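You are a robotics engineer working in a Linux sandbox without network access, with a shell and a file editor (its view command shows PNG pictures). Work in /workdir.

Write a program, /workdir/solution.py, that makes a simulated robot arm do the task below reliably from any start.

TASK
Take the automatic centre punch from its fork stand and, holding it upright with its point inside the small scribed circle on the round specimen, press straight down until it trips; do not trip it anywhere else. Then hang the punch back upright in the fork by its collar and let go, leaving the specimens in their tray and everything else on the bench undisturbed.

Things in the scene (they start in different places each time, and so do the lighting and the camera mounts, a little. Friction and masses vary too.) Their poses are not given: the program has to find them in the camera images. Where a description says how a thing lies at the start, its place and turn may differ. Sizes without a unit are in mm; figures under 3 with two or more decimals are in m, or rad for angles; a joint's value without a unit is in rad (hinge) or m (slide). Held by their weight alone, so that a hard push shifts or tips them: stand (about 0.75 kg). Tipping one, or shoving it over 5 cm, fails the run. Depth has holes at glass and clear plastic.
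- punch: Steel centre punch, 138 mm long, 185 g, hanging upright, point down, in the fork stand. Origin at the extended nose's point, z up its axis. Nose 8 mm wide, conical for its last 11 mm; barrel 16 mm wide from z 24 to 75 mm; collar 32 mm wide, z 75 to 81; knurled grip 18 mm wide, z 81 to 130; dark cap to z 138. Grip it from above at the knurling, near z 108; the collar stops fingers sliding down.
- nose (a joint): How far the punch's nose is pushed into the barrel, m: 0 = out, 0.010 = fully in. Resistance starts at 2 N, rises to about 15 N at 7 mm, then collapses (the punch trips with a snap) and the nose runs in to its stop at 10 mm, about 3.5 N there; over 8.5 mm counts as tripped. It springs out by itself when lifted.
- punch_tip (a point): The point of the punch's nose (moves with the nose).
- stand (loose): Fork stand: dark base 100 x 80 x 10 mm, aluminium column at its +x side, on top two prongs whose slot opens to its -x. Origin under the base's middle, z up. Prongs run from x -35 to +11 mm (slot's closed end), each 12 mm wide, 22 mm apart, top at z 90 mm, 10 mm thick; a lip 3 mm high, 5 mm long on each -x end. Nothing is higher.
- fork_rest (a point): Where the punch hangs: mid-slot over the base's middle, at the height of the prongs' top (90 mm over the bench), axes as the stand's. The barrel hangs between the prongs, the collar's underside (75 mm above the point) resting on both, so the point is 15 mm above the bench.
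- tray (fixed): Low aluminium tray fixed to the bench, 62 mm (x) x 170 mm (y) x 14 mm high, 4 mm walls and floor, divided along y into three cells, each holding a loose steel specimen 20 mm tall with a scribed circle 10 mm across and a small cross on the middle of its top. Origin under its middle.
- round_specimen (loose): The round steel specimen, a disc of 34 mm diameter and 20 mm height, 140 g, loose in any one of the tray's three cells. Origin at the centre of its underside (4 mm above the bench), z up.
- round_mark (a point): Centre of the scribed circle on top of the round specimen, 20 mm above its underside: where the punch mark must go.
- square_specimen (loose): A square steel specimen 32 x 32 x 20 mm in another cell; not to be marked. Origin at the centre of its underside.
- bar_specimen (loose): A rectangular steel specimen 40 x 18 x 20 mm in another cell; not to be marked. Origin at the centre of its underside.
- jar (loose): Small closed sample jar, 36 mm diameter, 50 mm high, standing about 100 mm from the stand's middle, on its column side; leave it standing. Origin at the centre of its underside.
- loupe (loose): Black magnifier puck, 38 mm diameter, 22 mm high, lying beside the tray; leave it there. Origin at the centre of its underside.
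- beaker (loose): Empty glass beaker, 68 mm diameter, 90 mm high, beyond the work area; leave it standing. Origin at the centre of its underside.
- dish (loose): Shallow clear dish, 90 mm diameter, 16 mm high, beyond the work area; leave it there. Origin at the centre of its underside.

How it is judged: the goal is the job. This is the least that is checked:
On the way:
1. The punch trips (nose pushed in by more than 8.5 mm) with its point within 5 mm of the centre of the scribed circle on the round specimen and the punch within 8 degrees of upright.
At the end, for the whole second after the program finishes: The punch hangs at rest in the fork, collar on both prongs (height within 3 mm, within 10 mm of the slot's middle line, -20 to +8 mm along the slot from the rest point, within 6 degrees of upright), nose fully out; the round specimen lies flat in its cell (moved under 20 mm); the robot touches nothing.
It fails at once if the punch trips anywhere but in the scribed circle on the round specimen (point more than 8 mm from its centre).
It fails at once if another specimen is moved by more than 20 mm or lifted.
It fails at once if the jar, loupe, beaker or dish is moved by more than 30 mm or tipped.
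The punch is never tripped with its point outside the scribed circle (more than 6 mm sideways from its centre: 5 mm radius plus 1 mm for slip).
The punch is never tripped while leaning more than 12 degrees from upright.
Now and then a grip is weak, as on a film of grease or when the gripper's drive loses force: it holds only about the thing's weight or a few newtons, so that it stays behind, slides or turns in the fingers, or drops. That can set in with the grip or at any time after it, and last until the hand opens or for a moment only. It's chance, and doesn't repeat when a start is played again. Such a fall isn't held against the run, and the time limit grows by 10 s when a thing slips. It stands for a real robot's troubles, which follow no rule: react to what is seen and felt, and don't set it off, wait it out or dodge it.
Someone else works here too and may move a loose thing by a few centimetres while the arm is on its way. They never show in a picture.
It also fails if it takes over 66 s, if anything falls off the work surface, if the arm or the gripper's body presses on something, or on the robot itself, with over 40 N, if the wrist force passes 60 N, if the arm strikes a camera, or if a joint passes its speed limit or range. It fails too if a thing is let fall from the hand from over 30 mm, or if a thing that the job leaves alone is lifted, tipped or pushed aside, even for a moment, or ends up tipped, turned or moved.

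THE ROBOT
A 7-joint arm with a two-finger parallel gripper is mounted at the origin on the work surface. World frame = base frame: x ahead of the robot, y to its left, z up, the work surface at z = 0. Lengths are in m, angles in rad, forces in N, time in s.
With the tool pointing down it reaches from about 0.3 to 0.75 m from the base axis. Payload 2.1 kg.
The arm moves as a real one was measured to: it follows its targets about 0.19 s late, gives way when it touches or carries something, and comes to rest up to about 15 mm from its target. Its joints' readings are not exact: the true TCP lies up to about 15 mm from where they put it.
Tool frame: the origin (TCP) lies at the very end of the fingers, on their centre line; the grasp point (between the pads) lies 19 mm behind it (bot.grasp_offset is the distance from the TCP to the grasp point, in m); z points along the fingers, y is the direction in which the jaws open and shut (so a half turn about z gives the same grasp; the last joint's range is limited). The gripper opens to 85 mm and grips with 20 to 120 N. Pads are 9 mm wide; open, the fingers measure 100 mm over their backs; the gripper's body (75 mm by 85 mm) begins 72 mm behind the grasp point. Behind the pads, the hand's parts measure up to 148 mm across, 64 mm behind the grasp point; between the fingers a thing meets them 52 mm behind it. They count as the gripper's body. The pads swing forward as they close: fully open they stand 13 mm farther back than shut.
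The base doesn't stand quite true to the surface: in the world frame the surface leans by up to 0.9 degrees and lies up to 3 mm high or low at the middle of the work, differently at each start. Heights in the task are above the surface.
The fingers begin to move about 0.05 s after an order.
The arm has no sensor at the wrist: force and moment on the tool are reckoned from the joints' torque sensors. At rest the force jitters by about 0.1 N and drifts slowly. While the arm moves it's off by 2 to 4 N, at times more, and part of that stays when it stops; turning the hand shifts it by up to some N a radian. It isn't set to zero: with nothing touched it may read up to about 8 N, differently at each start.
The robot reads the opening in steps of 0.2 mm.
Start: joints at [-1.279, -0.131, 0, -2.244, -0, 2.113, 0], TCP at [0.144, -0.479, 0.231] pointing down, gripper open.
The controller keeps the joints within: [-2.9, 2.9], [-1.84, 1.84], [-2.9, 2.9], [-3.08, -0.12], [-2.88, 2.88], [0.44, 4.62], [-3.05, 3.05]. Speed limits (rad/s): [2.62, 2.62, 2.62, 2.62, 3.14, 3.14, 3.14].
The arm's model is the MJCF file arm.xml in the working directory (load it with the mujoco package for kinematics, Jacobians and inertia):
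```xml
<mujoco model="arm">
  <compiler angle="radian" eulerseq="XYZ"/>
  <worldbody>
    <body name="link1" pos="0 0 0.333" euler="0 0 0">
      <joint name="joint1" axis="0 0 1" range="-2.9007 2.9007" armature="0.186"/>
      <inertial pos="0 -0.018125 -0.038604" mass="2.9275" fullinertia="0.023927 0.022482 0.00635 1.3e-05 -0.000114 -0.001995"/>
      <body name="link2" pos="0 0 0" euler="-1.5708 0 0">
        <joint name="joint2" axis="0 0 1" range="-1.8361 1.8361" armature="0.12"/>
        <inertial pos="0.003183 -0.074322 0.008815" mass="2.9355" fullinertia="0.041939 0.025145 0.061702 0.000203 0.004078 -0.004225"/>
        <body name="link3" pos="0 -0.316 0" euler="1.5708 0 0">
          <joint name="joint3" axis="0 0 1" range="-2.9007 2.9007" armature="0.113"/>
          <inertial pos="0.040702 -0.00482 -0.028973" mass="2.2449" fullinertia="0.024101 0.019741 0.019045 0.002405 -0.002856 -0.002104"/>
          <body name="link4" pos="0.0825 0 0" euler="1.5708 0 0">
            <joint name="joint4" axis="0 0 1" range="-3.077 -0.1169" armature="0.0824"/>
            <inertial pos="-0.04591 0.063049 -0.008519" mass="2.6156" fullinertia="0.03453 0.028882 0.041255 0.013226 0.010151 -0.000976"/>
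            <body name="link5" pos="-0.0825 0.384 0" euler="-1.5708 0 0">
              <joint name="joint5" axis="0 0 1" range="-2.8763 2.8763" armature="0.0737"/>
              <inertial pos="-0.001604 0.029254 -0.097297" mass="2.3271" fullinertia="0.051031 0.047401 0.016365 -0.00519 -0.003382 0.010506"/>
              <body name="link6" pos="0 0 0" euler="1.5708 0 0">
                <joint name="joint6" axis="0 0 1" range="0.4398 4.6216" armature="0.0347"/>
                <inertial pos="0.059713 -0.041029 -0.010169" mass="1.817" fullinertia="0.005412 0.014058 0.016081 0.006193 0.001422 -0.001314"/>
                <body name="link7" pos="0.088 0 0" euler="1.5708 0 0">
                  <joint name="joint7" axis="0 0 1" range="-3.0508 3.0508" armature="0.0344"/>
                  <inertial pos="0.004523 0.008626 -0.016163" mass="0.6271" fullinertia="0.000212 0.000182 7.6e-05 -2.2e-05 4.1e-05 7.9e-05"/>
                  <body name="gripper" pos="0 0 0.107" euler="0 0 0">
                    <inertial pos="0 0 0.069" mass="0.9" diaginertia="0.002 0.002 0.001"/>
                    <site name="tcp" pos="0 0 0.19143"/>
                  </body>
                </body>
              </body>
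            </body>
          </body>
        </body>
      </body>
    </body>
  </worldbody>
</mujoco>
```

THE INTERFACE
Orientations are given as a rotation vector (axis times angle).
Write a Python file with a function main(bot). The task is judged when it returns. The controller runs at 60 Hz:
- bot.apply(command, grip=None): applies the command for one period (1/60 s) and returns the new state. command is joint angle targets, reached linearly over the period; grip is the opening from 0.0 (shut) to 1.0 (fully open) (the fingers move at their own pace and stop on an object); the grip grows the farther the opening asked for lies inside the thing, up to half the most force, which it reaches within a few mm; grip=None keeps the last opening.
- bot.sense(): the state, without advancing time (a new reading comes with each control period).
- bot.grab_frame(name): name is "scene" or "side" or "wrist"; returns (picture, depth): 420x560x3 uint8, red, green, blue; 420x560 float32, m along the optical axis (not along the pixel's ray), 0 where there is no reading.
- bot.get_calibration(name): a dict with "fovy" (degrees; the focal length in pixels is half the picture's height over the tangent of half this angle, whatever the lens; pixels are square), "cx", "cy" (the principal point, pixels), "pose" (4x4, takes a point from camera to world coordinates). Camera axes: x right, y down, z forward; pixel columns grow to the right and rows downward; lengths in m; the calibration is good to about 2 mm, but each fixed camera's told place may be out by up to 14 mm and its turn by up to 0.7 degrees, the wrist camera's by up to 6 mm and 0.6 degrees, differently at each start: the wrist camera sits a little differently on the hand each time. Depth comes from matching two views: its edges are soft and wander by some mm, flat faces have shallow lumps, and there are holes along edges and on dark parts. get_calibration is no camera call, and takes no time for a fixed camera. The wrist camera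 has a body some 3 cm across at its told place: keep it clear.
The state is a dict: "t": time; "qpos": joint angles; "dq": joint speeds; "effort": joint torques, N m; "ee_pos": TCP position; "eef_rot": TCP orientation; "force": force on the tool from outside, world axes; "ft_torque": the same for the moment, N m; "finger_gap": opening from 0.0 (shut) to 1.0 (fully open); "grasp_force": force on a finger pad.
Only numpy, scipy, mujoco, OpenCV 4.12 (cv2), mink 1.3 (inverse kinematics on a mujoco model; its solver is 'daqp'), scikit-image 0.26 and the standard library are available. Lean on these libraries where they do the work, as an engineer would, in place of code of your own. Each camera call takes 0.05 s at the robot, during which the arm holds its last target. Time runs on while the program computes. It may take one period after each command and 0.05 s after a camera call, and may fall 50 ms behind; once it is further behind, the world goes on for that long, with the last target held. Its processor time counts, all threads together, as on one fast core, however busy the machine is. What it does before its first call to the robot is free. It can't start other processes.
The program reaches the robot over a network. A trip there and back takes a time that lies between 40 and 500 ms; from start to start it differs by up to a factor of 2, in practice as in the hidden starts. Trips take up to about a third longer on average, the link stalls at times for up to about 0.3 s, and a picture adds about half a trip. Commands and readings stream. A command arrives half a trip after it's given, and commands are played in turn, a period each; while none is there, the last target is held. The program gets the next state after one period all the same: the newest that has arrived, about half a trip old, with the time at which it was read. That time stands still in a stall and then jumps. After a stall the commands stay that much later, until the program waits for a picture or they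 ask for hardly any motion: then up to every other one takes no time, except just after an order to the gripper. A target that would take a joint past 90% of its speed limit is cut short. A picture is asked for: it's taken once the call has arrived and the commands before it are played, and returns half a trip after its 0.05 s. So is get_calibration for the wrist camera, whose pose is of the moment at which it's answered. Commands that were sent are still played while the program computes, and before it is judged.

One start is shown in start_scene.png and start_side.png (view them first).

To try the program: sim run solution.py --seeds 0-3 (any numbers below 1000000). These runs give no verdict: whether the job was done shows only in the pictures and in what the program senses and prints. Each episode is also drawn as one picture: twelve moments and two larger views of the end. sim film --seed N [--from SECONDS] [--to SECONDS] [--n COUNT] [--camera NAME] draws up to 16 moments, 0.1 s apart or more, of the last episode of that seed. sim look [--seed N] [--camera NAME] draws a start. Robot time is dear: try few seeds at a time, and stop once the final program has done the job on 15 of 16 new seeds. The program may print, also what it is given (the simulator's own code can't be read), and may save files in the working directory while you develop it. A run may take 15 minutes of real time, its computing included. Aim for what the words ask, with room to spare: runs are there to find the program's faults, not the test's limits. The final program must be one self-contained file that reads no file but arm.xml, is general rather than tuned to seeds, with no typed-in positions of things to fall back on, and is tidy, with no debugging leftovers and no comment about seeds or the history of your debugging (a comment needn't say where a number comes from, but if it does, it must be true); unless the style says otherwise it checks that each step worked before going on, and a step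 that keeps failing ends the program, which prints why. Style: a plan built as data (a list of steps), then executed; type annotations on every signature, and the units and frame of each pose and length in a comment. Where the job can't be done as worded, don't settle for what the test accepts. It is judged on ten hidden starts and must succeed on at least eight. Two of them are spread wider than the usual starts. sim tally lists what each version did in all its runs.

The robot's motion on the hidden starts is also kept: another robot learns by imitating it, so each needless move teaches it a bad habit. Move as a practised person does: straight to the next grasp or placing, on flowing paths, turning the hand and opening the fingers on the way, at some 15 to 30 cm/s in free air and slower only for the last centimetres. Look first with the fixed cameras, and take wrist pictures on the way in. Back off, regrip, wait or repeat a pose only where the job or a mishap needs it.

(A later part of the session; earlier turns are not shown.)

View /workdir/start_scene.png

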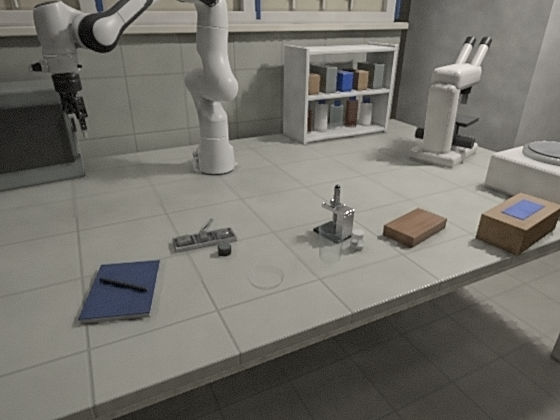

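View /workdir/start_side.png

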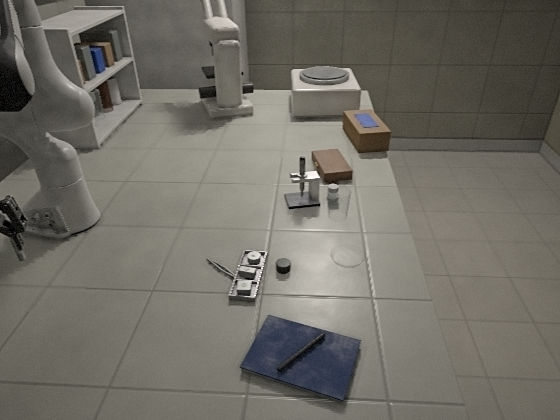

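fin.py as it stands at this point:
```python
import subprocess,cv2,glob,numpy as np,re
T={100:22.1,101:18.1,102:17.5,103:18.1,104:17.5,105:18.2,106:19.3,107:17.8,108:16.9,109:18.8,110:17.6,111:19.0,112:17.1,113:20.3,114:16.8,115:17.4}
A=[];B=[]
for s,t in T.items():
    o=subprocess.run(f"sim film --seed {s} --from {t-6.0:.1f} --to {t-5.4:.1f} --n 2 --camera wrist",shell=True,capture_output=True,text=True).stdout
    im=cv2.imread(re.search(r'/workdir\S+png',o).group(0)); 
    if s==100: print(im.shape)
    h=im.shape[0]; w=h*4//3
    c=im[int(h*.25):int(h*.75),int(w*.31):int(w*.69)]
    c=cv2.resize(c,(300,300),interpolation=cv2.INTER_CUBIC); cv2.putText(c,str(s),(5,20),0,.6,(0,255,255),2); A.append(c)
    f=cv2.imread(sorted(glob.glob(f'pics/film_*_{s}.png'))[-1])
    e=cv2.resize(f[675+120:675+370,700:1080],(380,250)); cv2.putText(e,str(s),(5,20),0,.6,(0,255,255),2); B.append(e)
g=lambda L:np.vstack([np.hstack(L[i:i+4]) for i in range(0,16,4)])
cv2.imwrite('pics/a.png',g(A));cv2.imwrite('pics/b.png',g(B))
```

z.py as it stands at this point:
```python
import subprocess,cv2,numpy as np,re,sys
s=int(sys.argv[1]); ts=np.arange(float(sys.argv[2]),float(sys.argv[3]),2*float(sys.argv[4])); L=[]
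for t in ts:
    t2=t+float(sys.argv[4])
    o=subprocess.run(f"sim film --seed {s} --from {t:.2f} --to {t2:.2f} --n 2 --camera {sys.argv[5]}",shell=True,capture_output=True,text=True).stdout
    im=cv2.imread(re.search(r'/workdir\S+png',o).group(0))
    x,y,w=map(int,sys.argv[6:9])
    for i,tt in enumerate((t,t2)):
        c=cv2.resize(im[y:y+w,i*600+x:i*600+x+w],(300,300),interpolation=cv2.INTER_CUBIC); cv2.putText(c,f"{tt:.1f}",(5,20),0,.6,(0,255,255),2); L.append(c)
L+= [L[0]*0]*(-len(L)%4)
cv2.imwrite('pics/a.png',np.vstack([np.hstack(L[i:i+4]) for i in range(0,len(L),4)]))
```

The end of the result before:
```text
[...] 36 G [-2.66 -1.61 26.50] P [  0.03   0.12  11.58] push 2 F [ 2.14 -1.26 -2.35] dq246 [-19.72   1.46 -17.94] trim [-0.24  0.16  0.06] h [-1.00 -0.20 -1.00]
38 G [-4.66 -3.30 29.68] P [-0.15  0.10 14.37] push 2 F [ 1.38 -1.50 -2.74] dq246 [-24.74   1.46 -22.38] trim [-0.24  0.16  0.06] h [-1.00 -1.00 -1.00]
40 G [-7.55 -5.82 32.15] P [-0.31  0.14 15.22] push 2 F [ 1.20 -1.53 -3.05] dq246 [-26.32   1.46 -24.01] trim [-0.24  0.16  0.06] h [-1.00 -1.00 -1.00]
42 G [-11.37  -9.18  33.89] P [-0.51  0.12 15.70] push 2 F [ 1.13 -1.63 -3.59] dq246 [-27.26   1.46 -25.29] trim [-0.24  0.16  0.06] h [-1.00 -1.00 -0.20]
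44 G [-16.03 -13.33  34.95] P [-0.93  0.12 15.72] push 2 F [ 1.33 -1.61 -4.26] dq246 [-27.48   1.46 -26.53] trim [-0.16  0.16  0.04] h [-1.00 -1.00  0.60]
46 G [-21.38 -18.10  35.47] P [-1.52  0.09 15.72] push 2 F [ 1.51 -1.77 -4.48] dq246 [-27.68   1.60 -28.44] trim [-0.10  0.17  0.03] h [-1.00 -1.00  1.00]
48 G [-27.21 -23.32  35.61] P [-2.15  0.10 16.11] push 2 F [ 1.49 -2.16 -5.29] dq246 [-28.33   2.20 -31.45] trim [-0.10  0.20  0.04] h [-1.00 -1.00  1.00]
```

```bash
cd /workdir && awk 'length>110' solution.py; sim run solution.py --seeds 200-207 | grep -v drawn; sim tally | tail -3
```

```text
seed 200: ran (18.35 s, 0.5 s of it while the program computed)
  peaks (forces smoothed over 0.04 s; joint_speed as a share of its limit): {'wrist_N': 24.84, 'joint_speed': 0.36}
  printed:
    pressed 11.7 mm with 23 N
    the punch hangs at -4.2, 0.0, 0.7 mm from its rest
    17.0 s, done: the specimen is marked and the punch hangs in its fork
seed 201: ran (19.01 s, 0.43 s of it while the program computed)
  peaks (forces smoothed over 0.04 s; joint_speed as a share of its limit): {'wrist_N': 25.99, 'joint_speed': 0.31}
  printed:
    pressed 12.4 mm with 21 N
    the punch hangs at -5.1, 0.8, -0.1 mm from its rest
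    17.6 s, done: the specimen is marked and the punch hangs in its fork
seed 202: ran (18.24 s, 0.44 s of it while the program computed)
  peaks (forces smoothed over 0.04 s; joint_speed as a share of its limit): {'wrist_N': 25.31, 'joint_speed': 0.27}
  printed:
    pressed 12.6 mm with 21 N
    the punch hangs at -5.1, -0.2, 0.1 mm from its rest
    16.9 s, done: the specimen is marked and the punch hangs in its fork
seed 203: ran (19.47 s, 0.41 s of it while the program computed)
  peaks (forces smoothed over 0.04 s; joint_speed as a share of its limit): {'wrist_N': 26.93, 'joint_speed': 0.32}
  printed:
    pressed 12.3 mm with 28 N
    the punch hangs at -5.5, -0.3, 0.3 mm from its rest
    18.1 s, done: the specimen is marked and the punch hangs in its fork
seed 204: ran (20.17 s, 0.42 s of it while the program computed)
  peaks (forces smoothed over 0.04 s; joint_speed as a share of its limit): {'wrist_N': 25.12, 'joint_speed': 0.32}
  printed:
    pressed 17.2 mm with 22 N
    the fingers slid while pressing; gripping afresh
    the punch hangs at -4.2, 0.3, -0.0 mm from its rest
    18.8 s, done: the specimen is marked and the punch hangs in its fork
seed 205: ran (18.07 s, 0.48 s of it while the program computed)
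  peaks (forces smoothed over 0.04 s; joint_speed as a share of its limit): {'wrist_N': 24.71, 'joint_speed': 0.38}
  printed:
    pressed 12.0 mm with 21 N
    the punch hangs at -3.9, 0.0, 0.1 mm from its rest
    16.7 s, done: the specimen is marked and the punch hangs in its fork
seed 206: ran (24.0 s, 0.49 s of it while the program computed)
  peaks (forces smoothed over 0.04 s; joint_speed as a share of its limit): {'wrist_N': 25.26, 'joint_speed': 0.3}
  printed:
    6.5 s, lift: the grip is weak, the punch is 32 mm out of place
    the punch hangs at 0.1, -0.9, -0.7 mm from its rest
    pressed 12.8 mm with 24 N
    the punch hangs at -6.3, -0.0, -0.4 mm from its rest
    22.6 s, done: the specimen is marked and the punch hangs in its fork
seed 207: ran (18.7 s, 0.51 s of it while the program computed)
  peaks (forces smoothed over 0.04 s; joint_speed as a share of its limit): {'wrist_N': 25.45, 'joint_speed': 0.36}
  printed:
    pressed 16.6 mm with 22 N
    the fingers slid while pressing; gripping afresh
    the punch hangs at -5.9, 0.4, -0.0 mm from its rest
    17.3 s, done: the specimen is marked and the punch hangs in its fork
8 run
version 17, dev.py: 1 runs, on seeds 102; peak wrist force 24 N, highest fall 0 mm, largest shift of a thing to be left alone 3 mm
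version 18, dev.py: 1 runs, on seeds 102; peak wrist force 24 N, highest fall 0 mm, largest shift of a thing to be left alone 0 mm
version 19, solution.py as it stands: 8 runs, on seeds 200-207; peak wrist force 27 N, highest fall 0 mm, largest shift of a thing to be left alone 0 mm
```

```bash
cd /workdir && cat > v23.py <<'E'
import pickle,glob,sys,numpy as np
np.set_printoptions(precision=1,suppress=True,linewidth=250)
for f in sorted(glob.glob('data/r_*')):
    try:
        log,pics,cal=pickle.load(open(f,'rb')); push=np.array([l[5][2] for l in log])
    except Exception: continue
    i=push.argmin()
    if push[i]>-15: continue
    z=np.array([l[2]['ee_pos'][2] for l in log])*1e3; F=np.array([l[2]['force'][2] for l in log]); g=np.array([l[2]['grasp_force'] for l in log]); gap=np.array([l[2]['finger_gap'] for l in log])*85
    s=i-np.argmax(push[:i][::-1]>1.7)
    tr=z[s]-z[i]
    print(f[-14:-4],'%.1f'%tr,'grasp',g[[s,(s+i)//2,i,i+40,i+100]],gap[[s,i,i+100]])
    if '6011' in f:
        for k in range(s,i+4,2): print('   ',k-i,'%.1f F %.1f g %.0f gap %.1f'%(z[k]-z[s],F[k]-F[s],g[k],gap[k]))
E
python v23.py; cat v17.py | head -30; cat rp.py
```

```text
14121_9208 13.6 grasp [58.5 59.4 60.9 59.6 58.7] [15.9 15.9 15.9]
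14122_8987 13.4 grasp [58.7 59.7 61.4 59.4 58.7] [15.9 15.9 15.9]
14481_8678 16.3 grasp [58.5 59.6 61.4 58.7 58.6] [15.9 15.9 15.9]
14483_8716 14.9 grasp [58.5 59.5 61.3 58.7 58.6] [15.7 15.7 15.7]
14484_7702 15.7 grasp [58.7 59.8 61.2 58.8 58.8] [16.1 16.1 15.9]
14491_9727 16.2 grasp [58.6 59.5 61.1 58.7 58.7] [15.9 15.9 15.9]
14581_1762 22.0 grasp [ 1.8  2.3 12.4  3.9 60. ] [17.8 17.8 16.1]
14624_8517 15.3 grasp [58.6 59.5 61.5 58.7  0. ] [16.1 16.1 13.9]
14835_8517 15.3 grasp [58.5 59.4 61.1 58.7  0. ] [16.1 16.1 13.9]
15020_6506 21.2 grasp [58.5 59.4 55.5  3.9 56.1] [15.9 13.7 14.6]
15021_8665 15.4 grasp [58.8 59.8 61.6 58.8 58.8] [16.1 16.1 16.1]
15057_8517 15.3 grasp [58.6 59.5 61.4 58.7  0. ] [16.1 16.1 13.9]
15141_7607 14.8 grasp [58.7 59.6 61.3 58.8 58.8] [16.1 16.1 16.1]
15143_6676 14.4 grasp [58.5 59.4 61.5 58.7 58.7] [16.1 16.1 16.1]
15144_8576 14.3 grasp [58.5 59.7 61.2 58.7 58.5] [16.1 16.1 16.1]
15278_8347 16.7 grasp [59.7 60.3 62.1 59.7 59.7] [15.9 16.1 15.9]
15279_7555 16.1 grasp [59.7 60.4 62.4 59.7 59.7] [16.1 16.1 16.1]
15280_8848 15.2 grasp [60.1 60.9 62.6 60.1 60.1] [15.9 15.9 15.9]
15282_8174 14.9 grasp [59.3 60.3 62.2 59.3 59.3] [16.1 16.1 16.1]
15301_8526 15.7 grasp [59.8 60.9 62.8 59.7 59.7] [16.1 16.1 16.1]
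15302_8769 15.4 grasp [59.7 60.8 62.5 59.7 59.7] [15.9 16.1 15.9]
15393_8347 16.7 grasp [60.  60.7 62.7 60.1 60. ] [15.9 15.9 15.9]
15393_8526 15.5 grasp [59.5 60.7 62.5 59.5 59.4] [16.1 16.1 16.1]
15394_7555 16.1 grasp [59.9 60.7 62.7 59.9 59.9] [16.1 16.1 16.1]
15395_8848 15.4 grasp [60.1 61.  62.6 60.1 60.1] [15.9 15.9 15.9]
15590_7366 15.5 grasp [60.  60.8 62.4 59.8 59.8] [15.9 15.9 15.9]
15591_7472 14.8 grasp [59.7 60.5 62.7 60.4 59.6] [16.1 16.1 16.1]
16011_0423 19.1 grasp [59.7 64.2 66.1 63.5 63.5] [16.1 16.1 15.9]
    -65 0.0 F 0.0 g 60 gap 16.1
    -63 -0.6 F -0.5 g 60 gap 16.1
    -61 -1.1 F -0.6 g 60 gap 16.1
    -59 -1.9 F -0.4 g 60 gap 16.1
    -57 -2.6 F -0.5 g 60 gap 16.1
    -55 -3.6 F 1.9 g 60 gap 16.1
    -53 -4.1 F 3.1 g 60 gap 16.1
    -51 -4.5 F 3.8 g 60 gap 16.1
    -49 -4.8 F 4.4 g 60 gap 16.1
    -47 -5.1 F 5.1 g 60 gap 16.1
    -45 -5.3 F 5.7 g 60 gap 16.1
    -43 -5.8 F 6.3 g 60 gap 16.1
    -41 -6.3 F 7.2 g 61 gap 16.1
    -39 -6.8 F 7.8 g 61 gap 16.1
    -37 -7.3 F 5.2 g 24 gap 17.1
    -35 -8.8 F 5.6 g 64 gap 15.9
    -33 -10.3 F 8.2 g 64 gap 15.9
    -31 -11.4 F 10.5 g 65 gap 15.9
    -29 -12.5 F 12.2 g 65 gap 16.1
    -27 -13.4 F 13.8 g 65 gap 16.1
    -25 -13.4 F 13.4 g 65 gap 16.1
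    -23 -13.3 F 14.4 g 65 gap 16.1
    -21 -13.4 F 13.9 g 65 gap 16.1
    -19 -13.4 F 13.9 g 65 gap 16.1
    -17 -13.7 F 14.4 g 65 gap 16.1
    -15 -13.9 F 14.9 g 65 gap 16.1
    -13 -14.1 F 15.5 g 65 gap 16.1
    -11 -14.4 F 16.1 g 65 gap 16.1
    -9 -15.0 F 16.5 g 65 gap 16.1
    -7 -15.4 F 16.4 g 65 gap 16.1
    -5 -16.6 F 14.4 g 65 gap 15.9
    -3 -18.2 F 10.8 g 64 gap 15.9
    -1 -19.0 F 25.7 g 66 gap 16.1
    1 -19.1 F 27.4 g 67 gap 16.1
    3 -19.1 F 23.5 g 66 gap 16.1
16160_0423 15.5 grasp [59.7 60.6 62.3 59.8 59.8] [16.1 16.1 16.1]
from rp import *
for k in sys.argv[1:]:
    Sh=shots(k); log=load(k)[0]; pics=[p for p in load(k)[1] if p[0]=='wrist']; S0=find_fork(Sh[1],Sh[1].hand[:2,3]); I=np.linalg.inv(S0); o=[]
    for i in (1,2,3,len(Sh)-2,len(Sh)-1):
        sh=Sh[i]; S=find_fork(sh,S0[:2,3]); p=find_hanging_punch(sh,S0[:3,3],.02) if i in(1,2,len(Sh)-1) else None
        o.append('F%s%s'%((transform(I,S[:3,3])[:2]*1e3).round(1),'' if p is None else ' P%s'%(transform(I,p)[:2]*1e3).round(1)))
    h=find_held_punch(Sh[3],Sh[3].hand,np.array([0,-.019,0])); h2=find_held_punch(Sh[-2],Sh[-2].hand,h)
    l=[l for l in log[pics[-2][3]:] if l[2]['grasp_force']>30][-1]; miss=I[:3,:3]@(transform(T(l[2]),[0,0,.01])-transform(l[3],[0,0,.01]))
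    print(k,*o,'held',(h*[1e3,1e3,57.3]).round(1),(h2*[1e3,1e3,57.3]).round(1),'miss',(miss*1e3).round(1),'rel yaw %.0f'%(yaw(Sh[-2].hand)-yaw(S0)))
from show import *
def shots(k):
    log,pics,cal=load(k); P=[p for p in pics if p[0]=='wrist']; mount=np.linalg.inv(T(P[0][2]))@cal['wrist']['pose']
    def mk(p):
        tcp=T(p[2]); sh=Shot(*p[1],cal['wrist'],tcp@mount,tcp[:3,3]); sh.rgb=p[1][0]; sh.hand=pose(sh.level@tcp[:3,:3],tcp[:3,3]); sh.s=p[2]; sh.goal=log[p[3]-1][3] if p[3] else tcp; return sh
    s0=mk(P[0]); mount[:3,3]+=mount_error(s0,s0.hand); return [mk(p) for p in P]
def yaw(S): return round(np.degrees(azimuth(S[:,0])),1)
```

```bash
cd /workdir && sim run solution.py --seeds 208-215 | grep -v drawn; sim tally | tail -2
```

```text
seed 208: ran (20.86 s, 0.6 s of it while the program computed)
  peaks (forces smoothed over 0.04 s; joint_speed as a share of its limit): {'wrist_N': 26.91, 'joint_speed': 0.26}
  printed:
    pressed 11.6 mm with 21 N
    the punch hangs at -4.0, -1.1, 0.7 mm from its rest
    19.5 s, done: the specimen is marked and the punch hangs in its fork
seed 209: ran (20.92 s, 0.49 s of it while the program computed)
  peaks (forces smoothed over 0.04 s; joint_speed as a share of its limit): {'wrist_N': 25.78, 'joint_speed': 0.37}
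  printed:
    pressed 11.8 mm with 24 N
    the punch hangs at -5.3, -0.3, 0.5 mm from its rest
    19.5 s, done: the specimen is marked and the punch hangs in its fork
seed 210: ran (17.82 s, 0.44 s of it while the program computed)
  peaks (forces smoothed over 0.04 s; joint_speed as a share of its limit): {'wrist_N': 25.82, 'joint_speed': 0.33}
  printed:
    pressed 11.6 mm with 23 N
    the punch hangs at -5.6, -0.3, 0.9 mm from its rest
    16.5 s, done: the specimen is marked and the punch hangs in its fork
seed 211: ran (18.25 s, 0.5 s of it while the program computed)
  peaks (forces smoothed over 0.04 s; joint_speed as a share of its limit): {'wrist_N': 28.04, 'joint_speed': 0.36}
  printed:
    pressed 11.6 mm with 23 N
    the punch hangs at -5.6, -0.2, 0.3 mm from its rest
    16.9 s, done: the specimen is marked and the punch hangs in its fork
seed 212: ran (19.75 s, 0.39 s of it while the program computed)
  peaks (forces smoothed over 0.04 s; joint_speed as a share of its limit): {'wrist_N': 25.78, 'joint_speed': 0.32}
  printed:
    pressed 12.3 mm with 24 N
    the punch hangs at -6.0, -0.7, 0.4 mm from its rest
    18.4 s, done: the specimen is marked and the punch hangs in its fork
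seed 213: ran (20.03 s, 0.38 s of it while the program computed)
  peaks (forces smoothed over 0.04 s; joint_speed as a share of its limit): {'wrist_N': 25.78, 'joint_speed': 0.37}
  printed:
    pressed 11.5 mm with 24 N
    the punch hangs at -4.7, -0.6, 0.9 mm from its rest
    18.6 s, done: the specimen is marked and the punch hangs in its fork
seed 214: ran (18.38 s, 0.42 s of it while the program computed)
  peaks (forces smoothed over 0.04 s; joint_speed as a share of its limit): {'wrist_N': 26.19, 'joint_speed': 0.31}
  printed:
    pressed 11.9 mm with 22 N
    the punch hangs at -3.4, 0.3, 0.4 mm from its rest
    17.0 s, done: the specimen is marked and the punch hangs in its fork
seed 215: ran (20.03 s, 0.38 s of it while the program computed)
  peaks (forces smoothed over 0.04 s; joint_speed as a share of its limit): {'wrist_N': 27.67, 'joint_speed': 0.34}
  printed:
    pressed 11.8 mm with 22 N
    the punch hangs at -5.3, -0.5, 0.3 mm from its rest
    18.7 s, done: the specimen is marked and the punch hangs in its fork
8 run
version 18, dev.py: 1 runs, on seeds 102; peak wrist force 24 N, highest fall 0 mm, largest shift of a thing to be left alone 0 mm
version 19, solution.py as it stands: 16 runs, on seeds 200-215; peak wrist force 28 N, highest fall 0 mm, largest shift of a thing to be left alone 0 mm
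```

```bash
cd /workdir && sed -i 's/^T=.*/T={200:17.0,201:17.6,202:16.9,203:18.1,204:18.4,205:16.7,206:22.6,207:16.9,208:19.5,209:19.5,210:16.5,211:16.9,212:18.4,213:18.6,214:17.0,215:18.7}/' fin.py && python fin.py; grep -n -i "seed\|debug\|pickle" solution.py; cat parts/[a-d]*.py | cmp - solution.py && wc -l solution.py
```

View /workdir/pics/a.png

View /workdir/pics/b.png

```text
1237 solution.py
```

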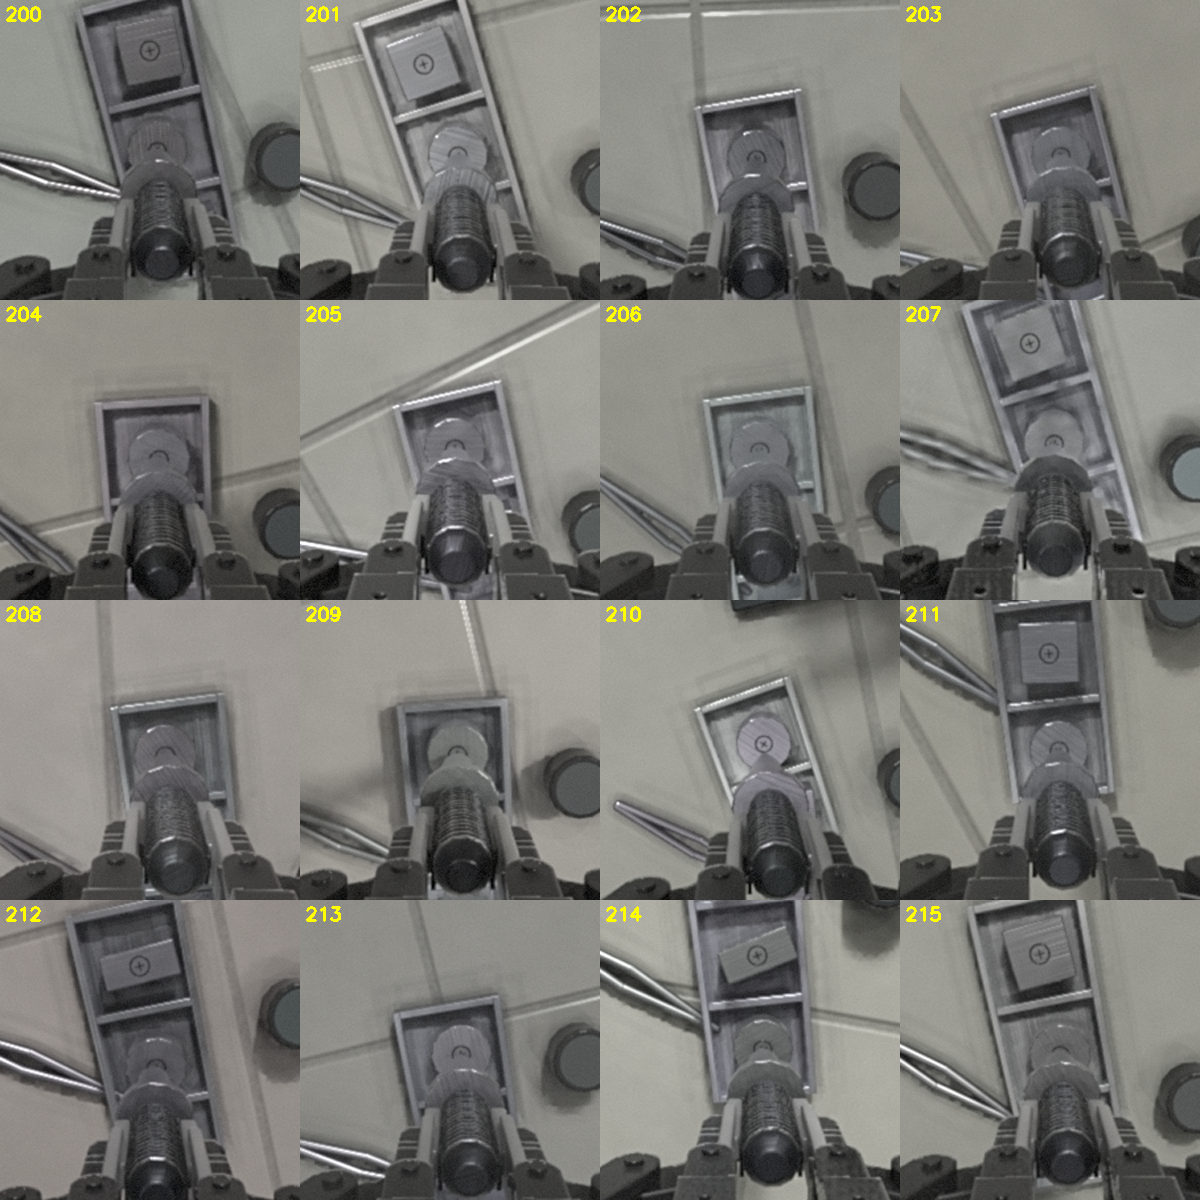

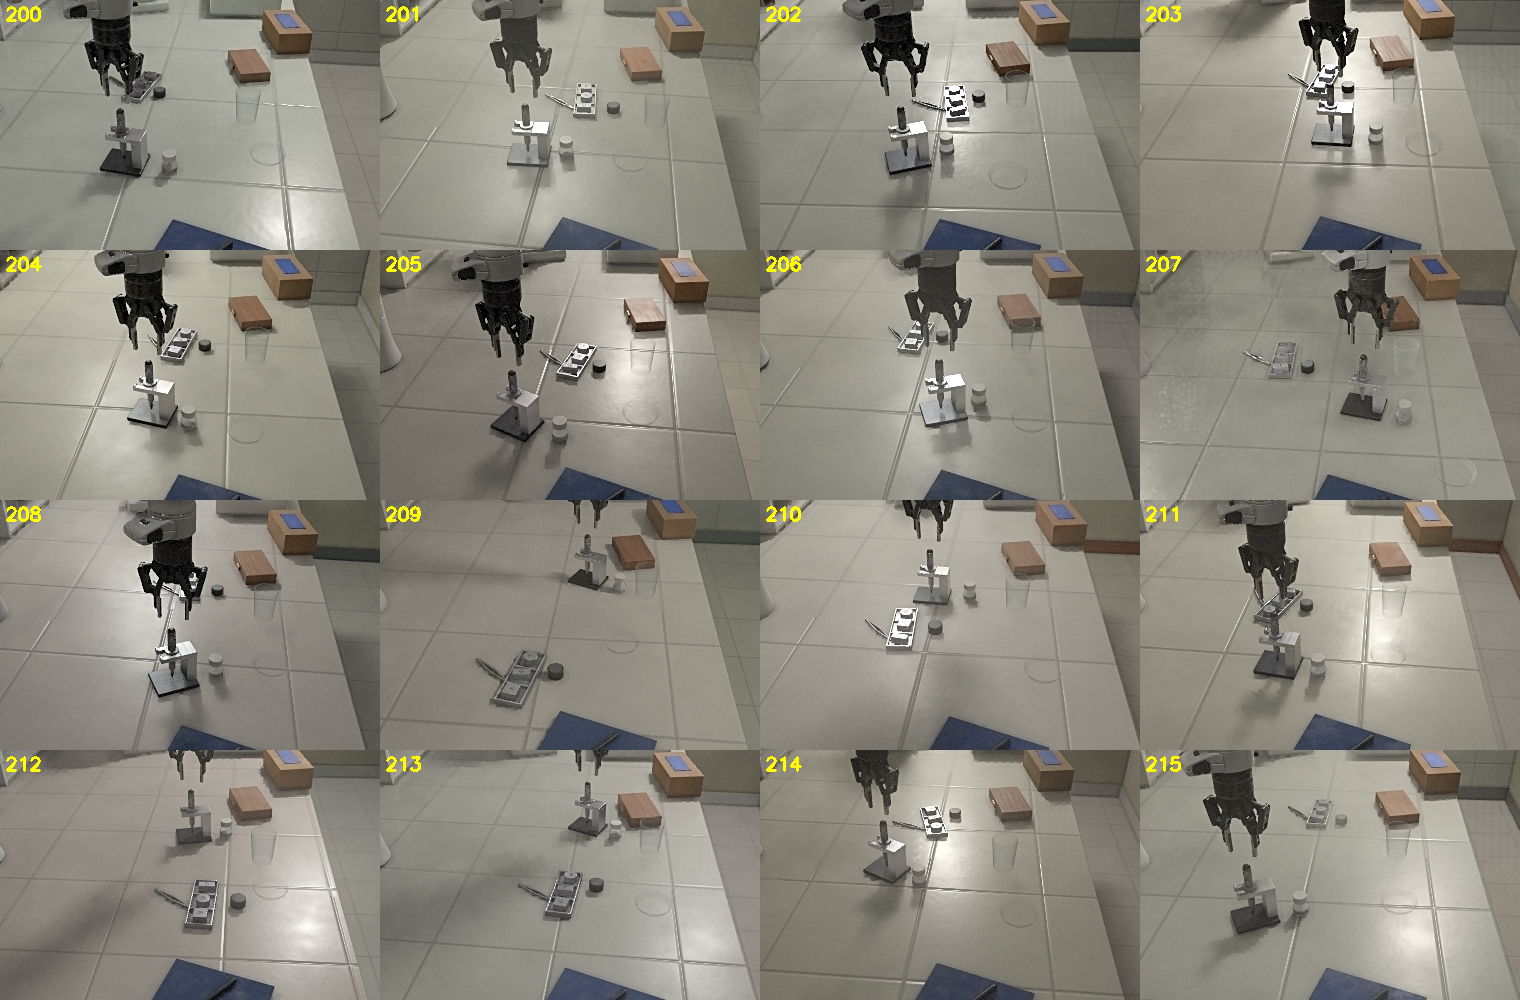

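```bash
cd /workdir && python z.py 210 11.0 12.5 0.4 wrist 220 130 170
```

View /workdir/pics/a.png

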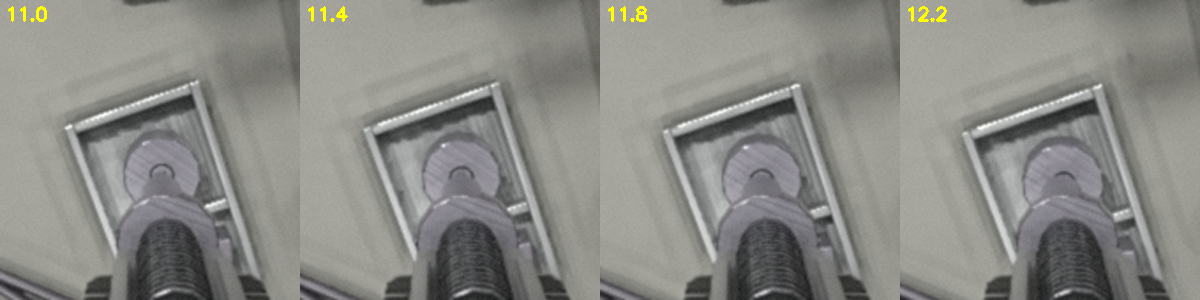

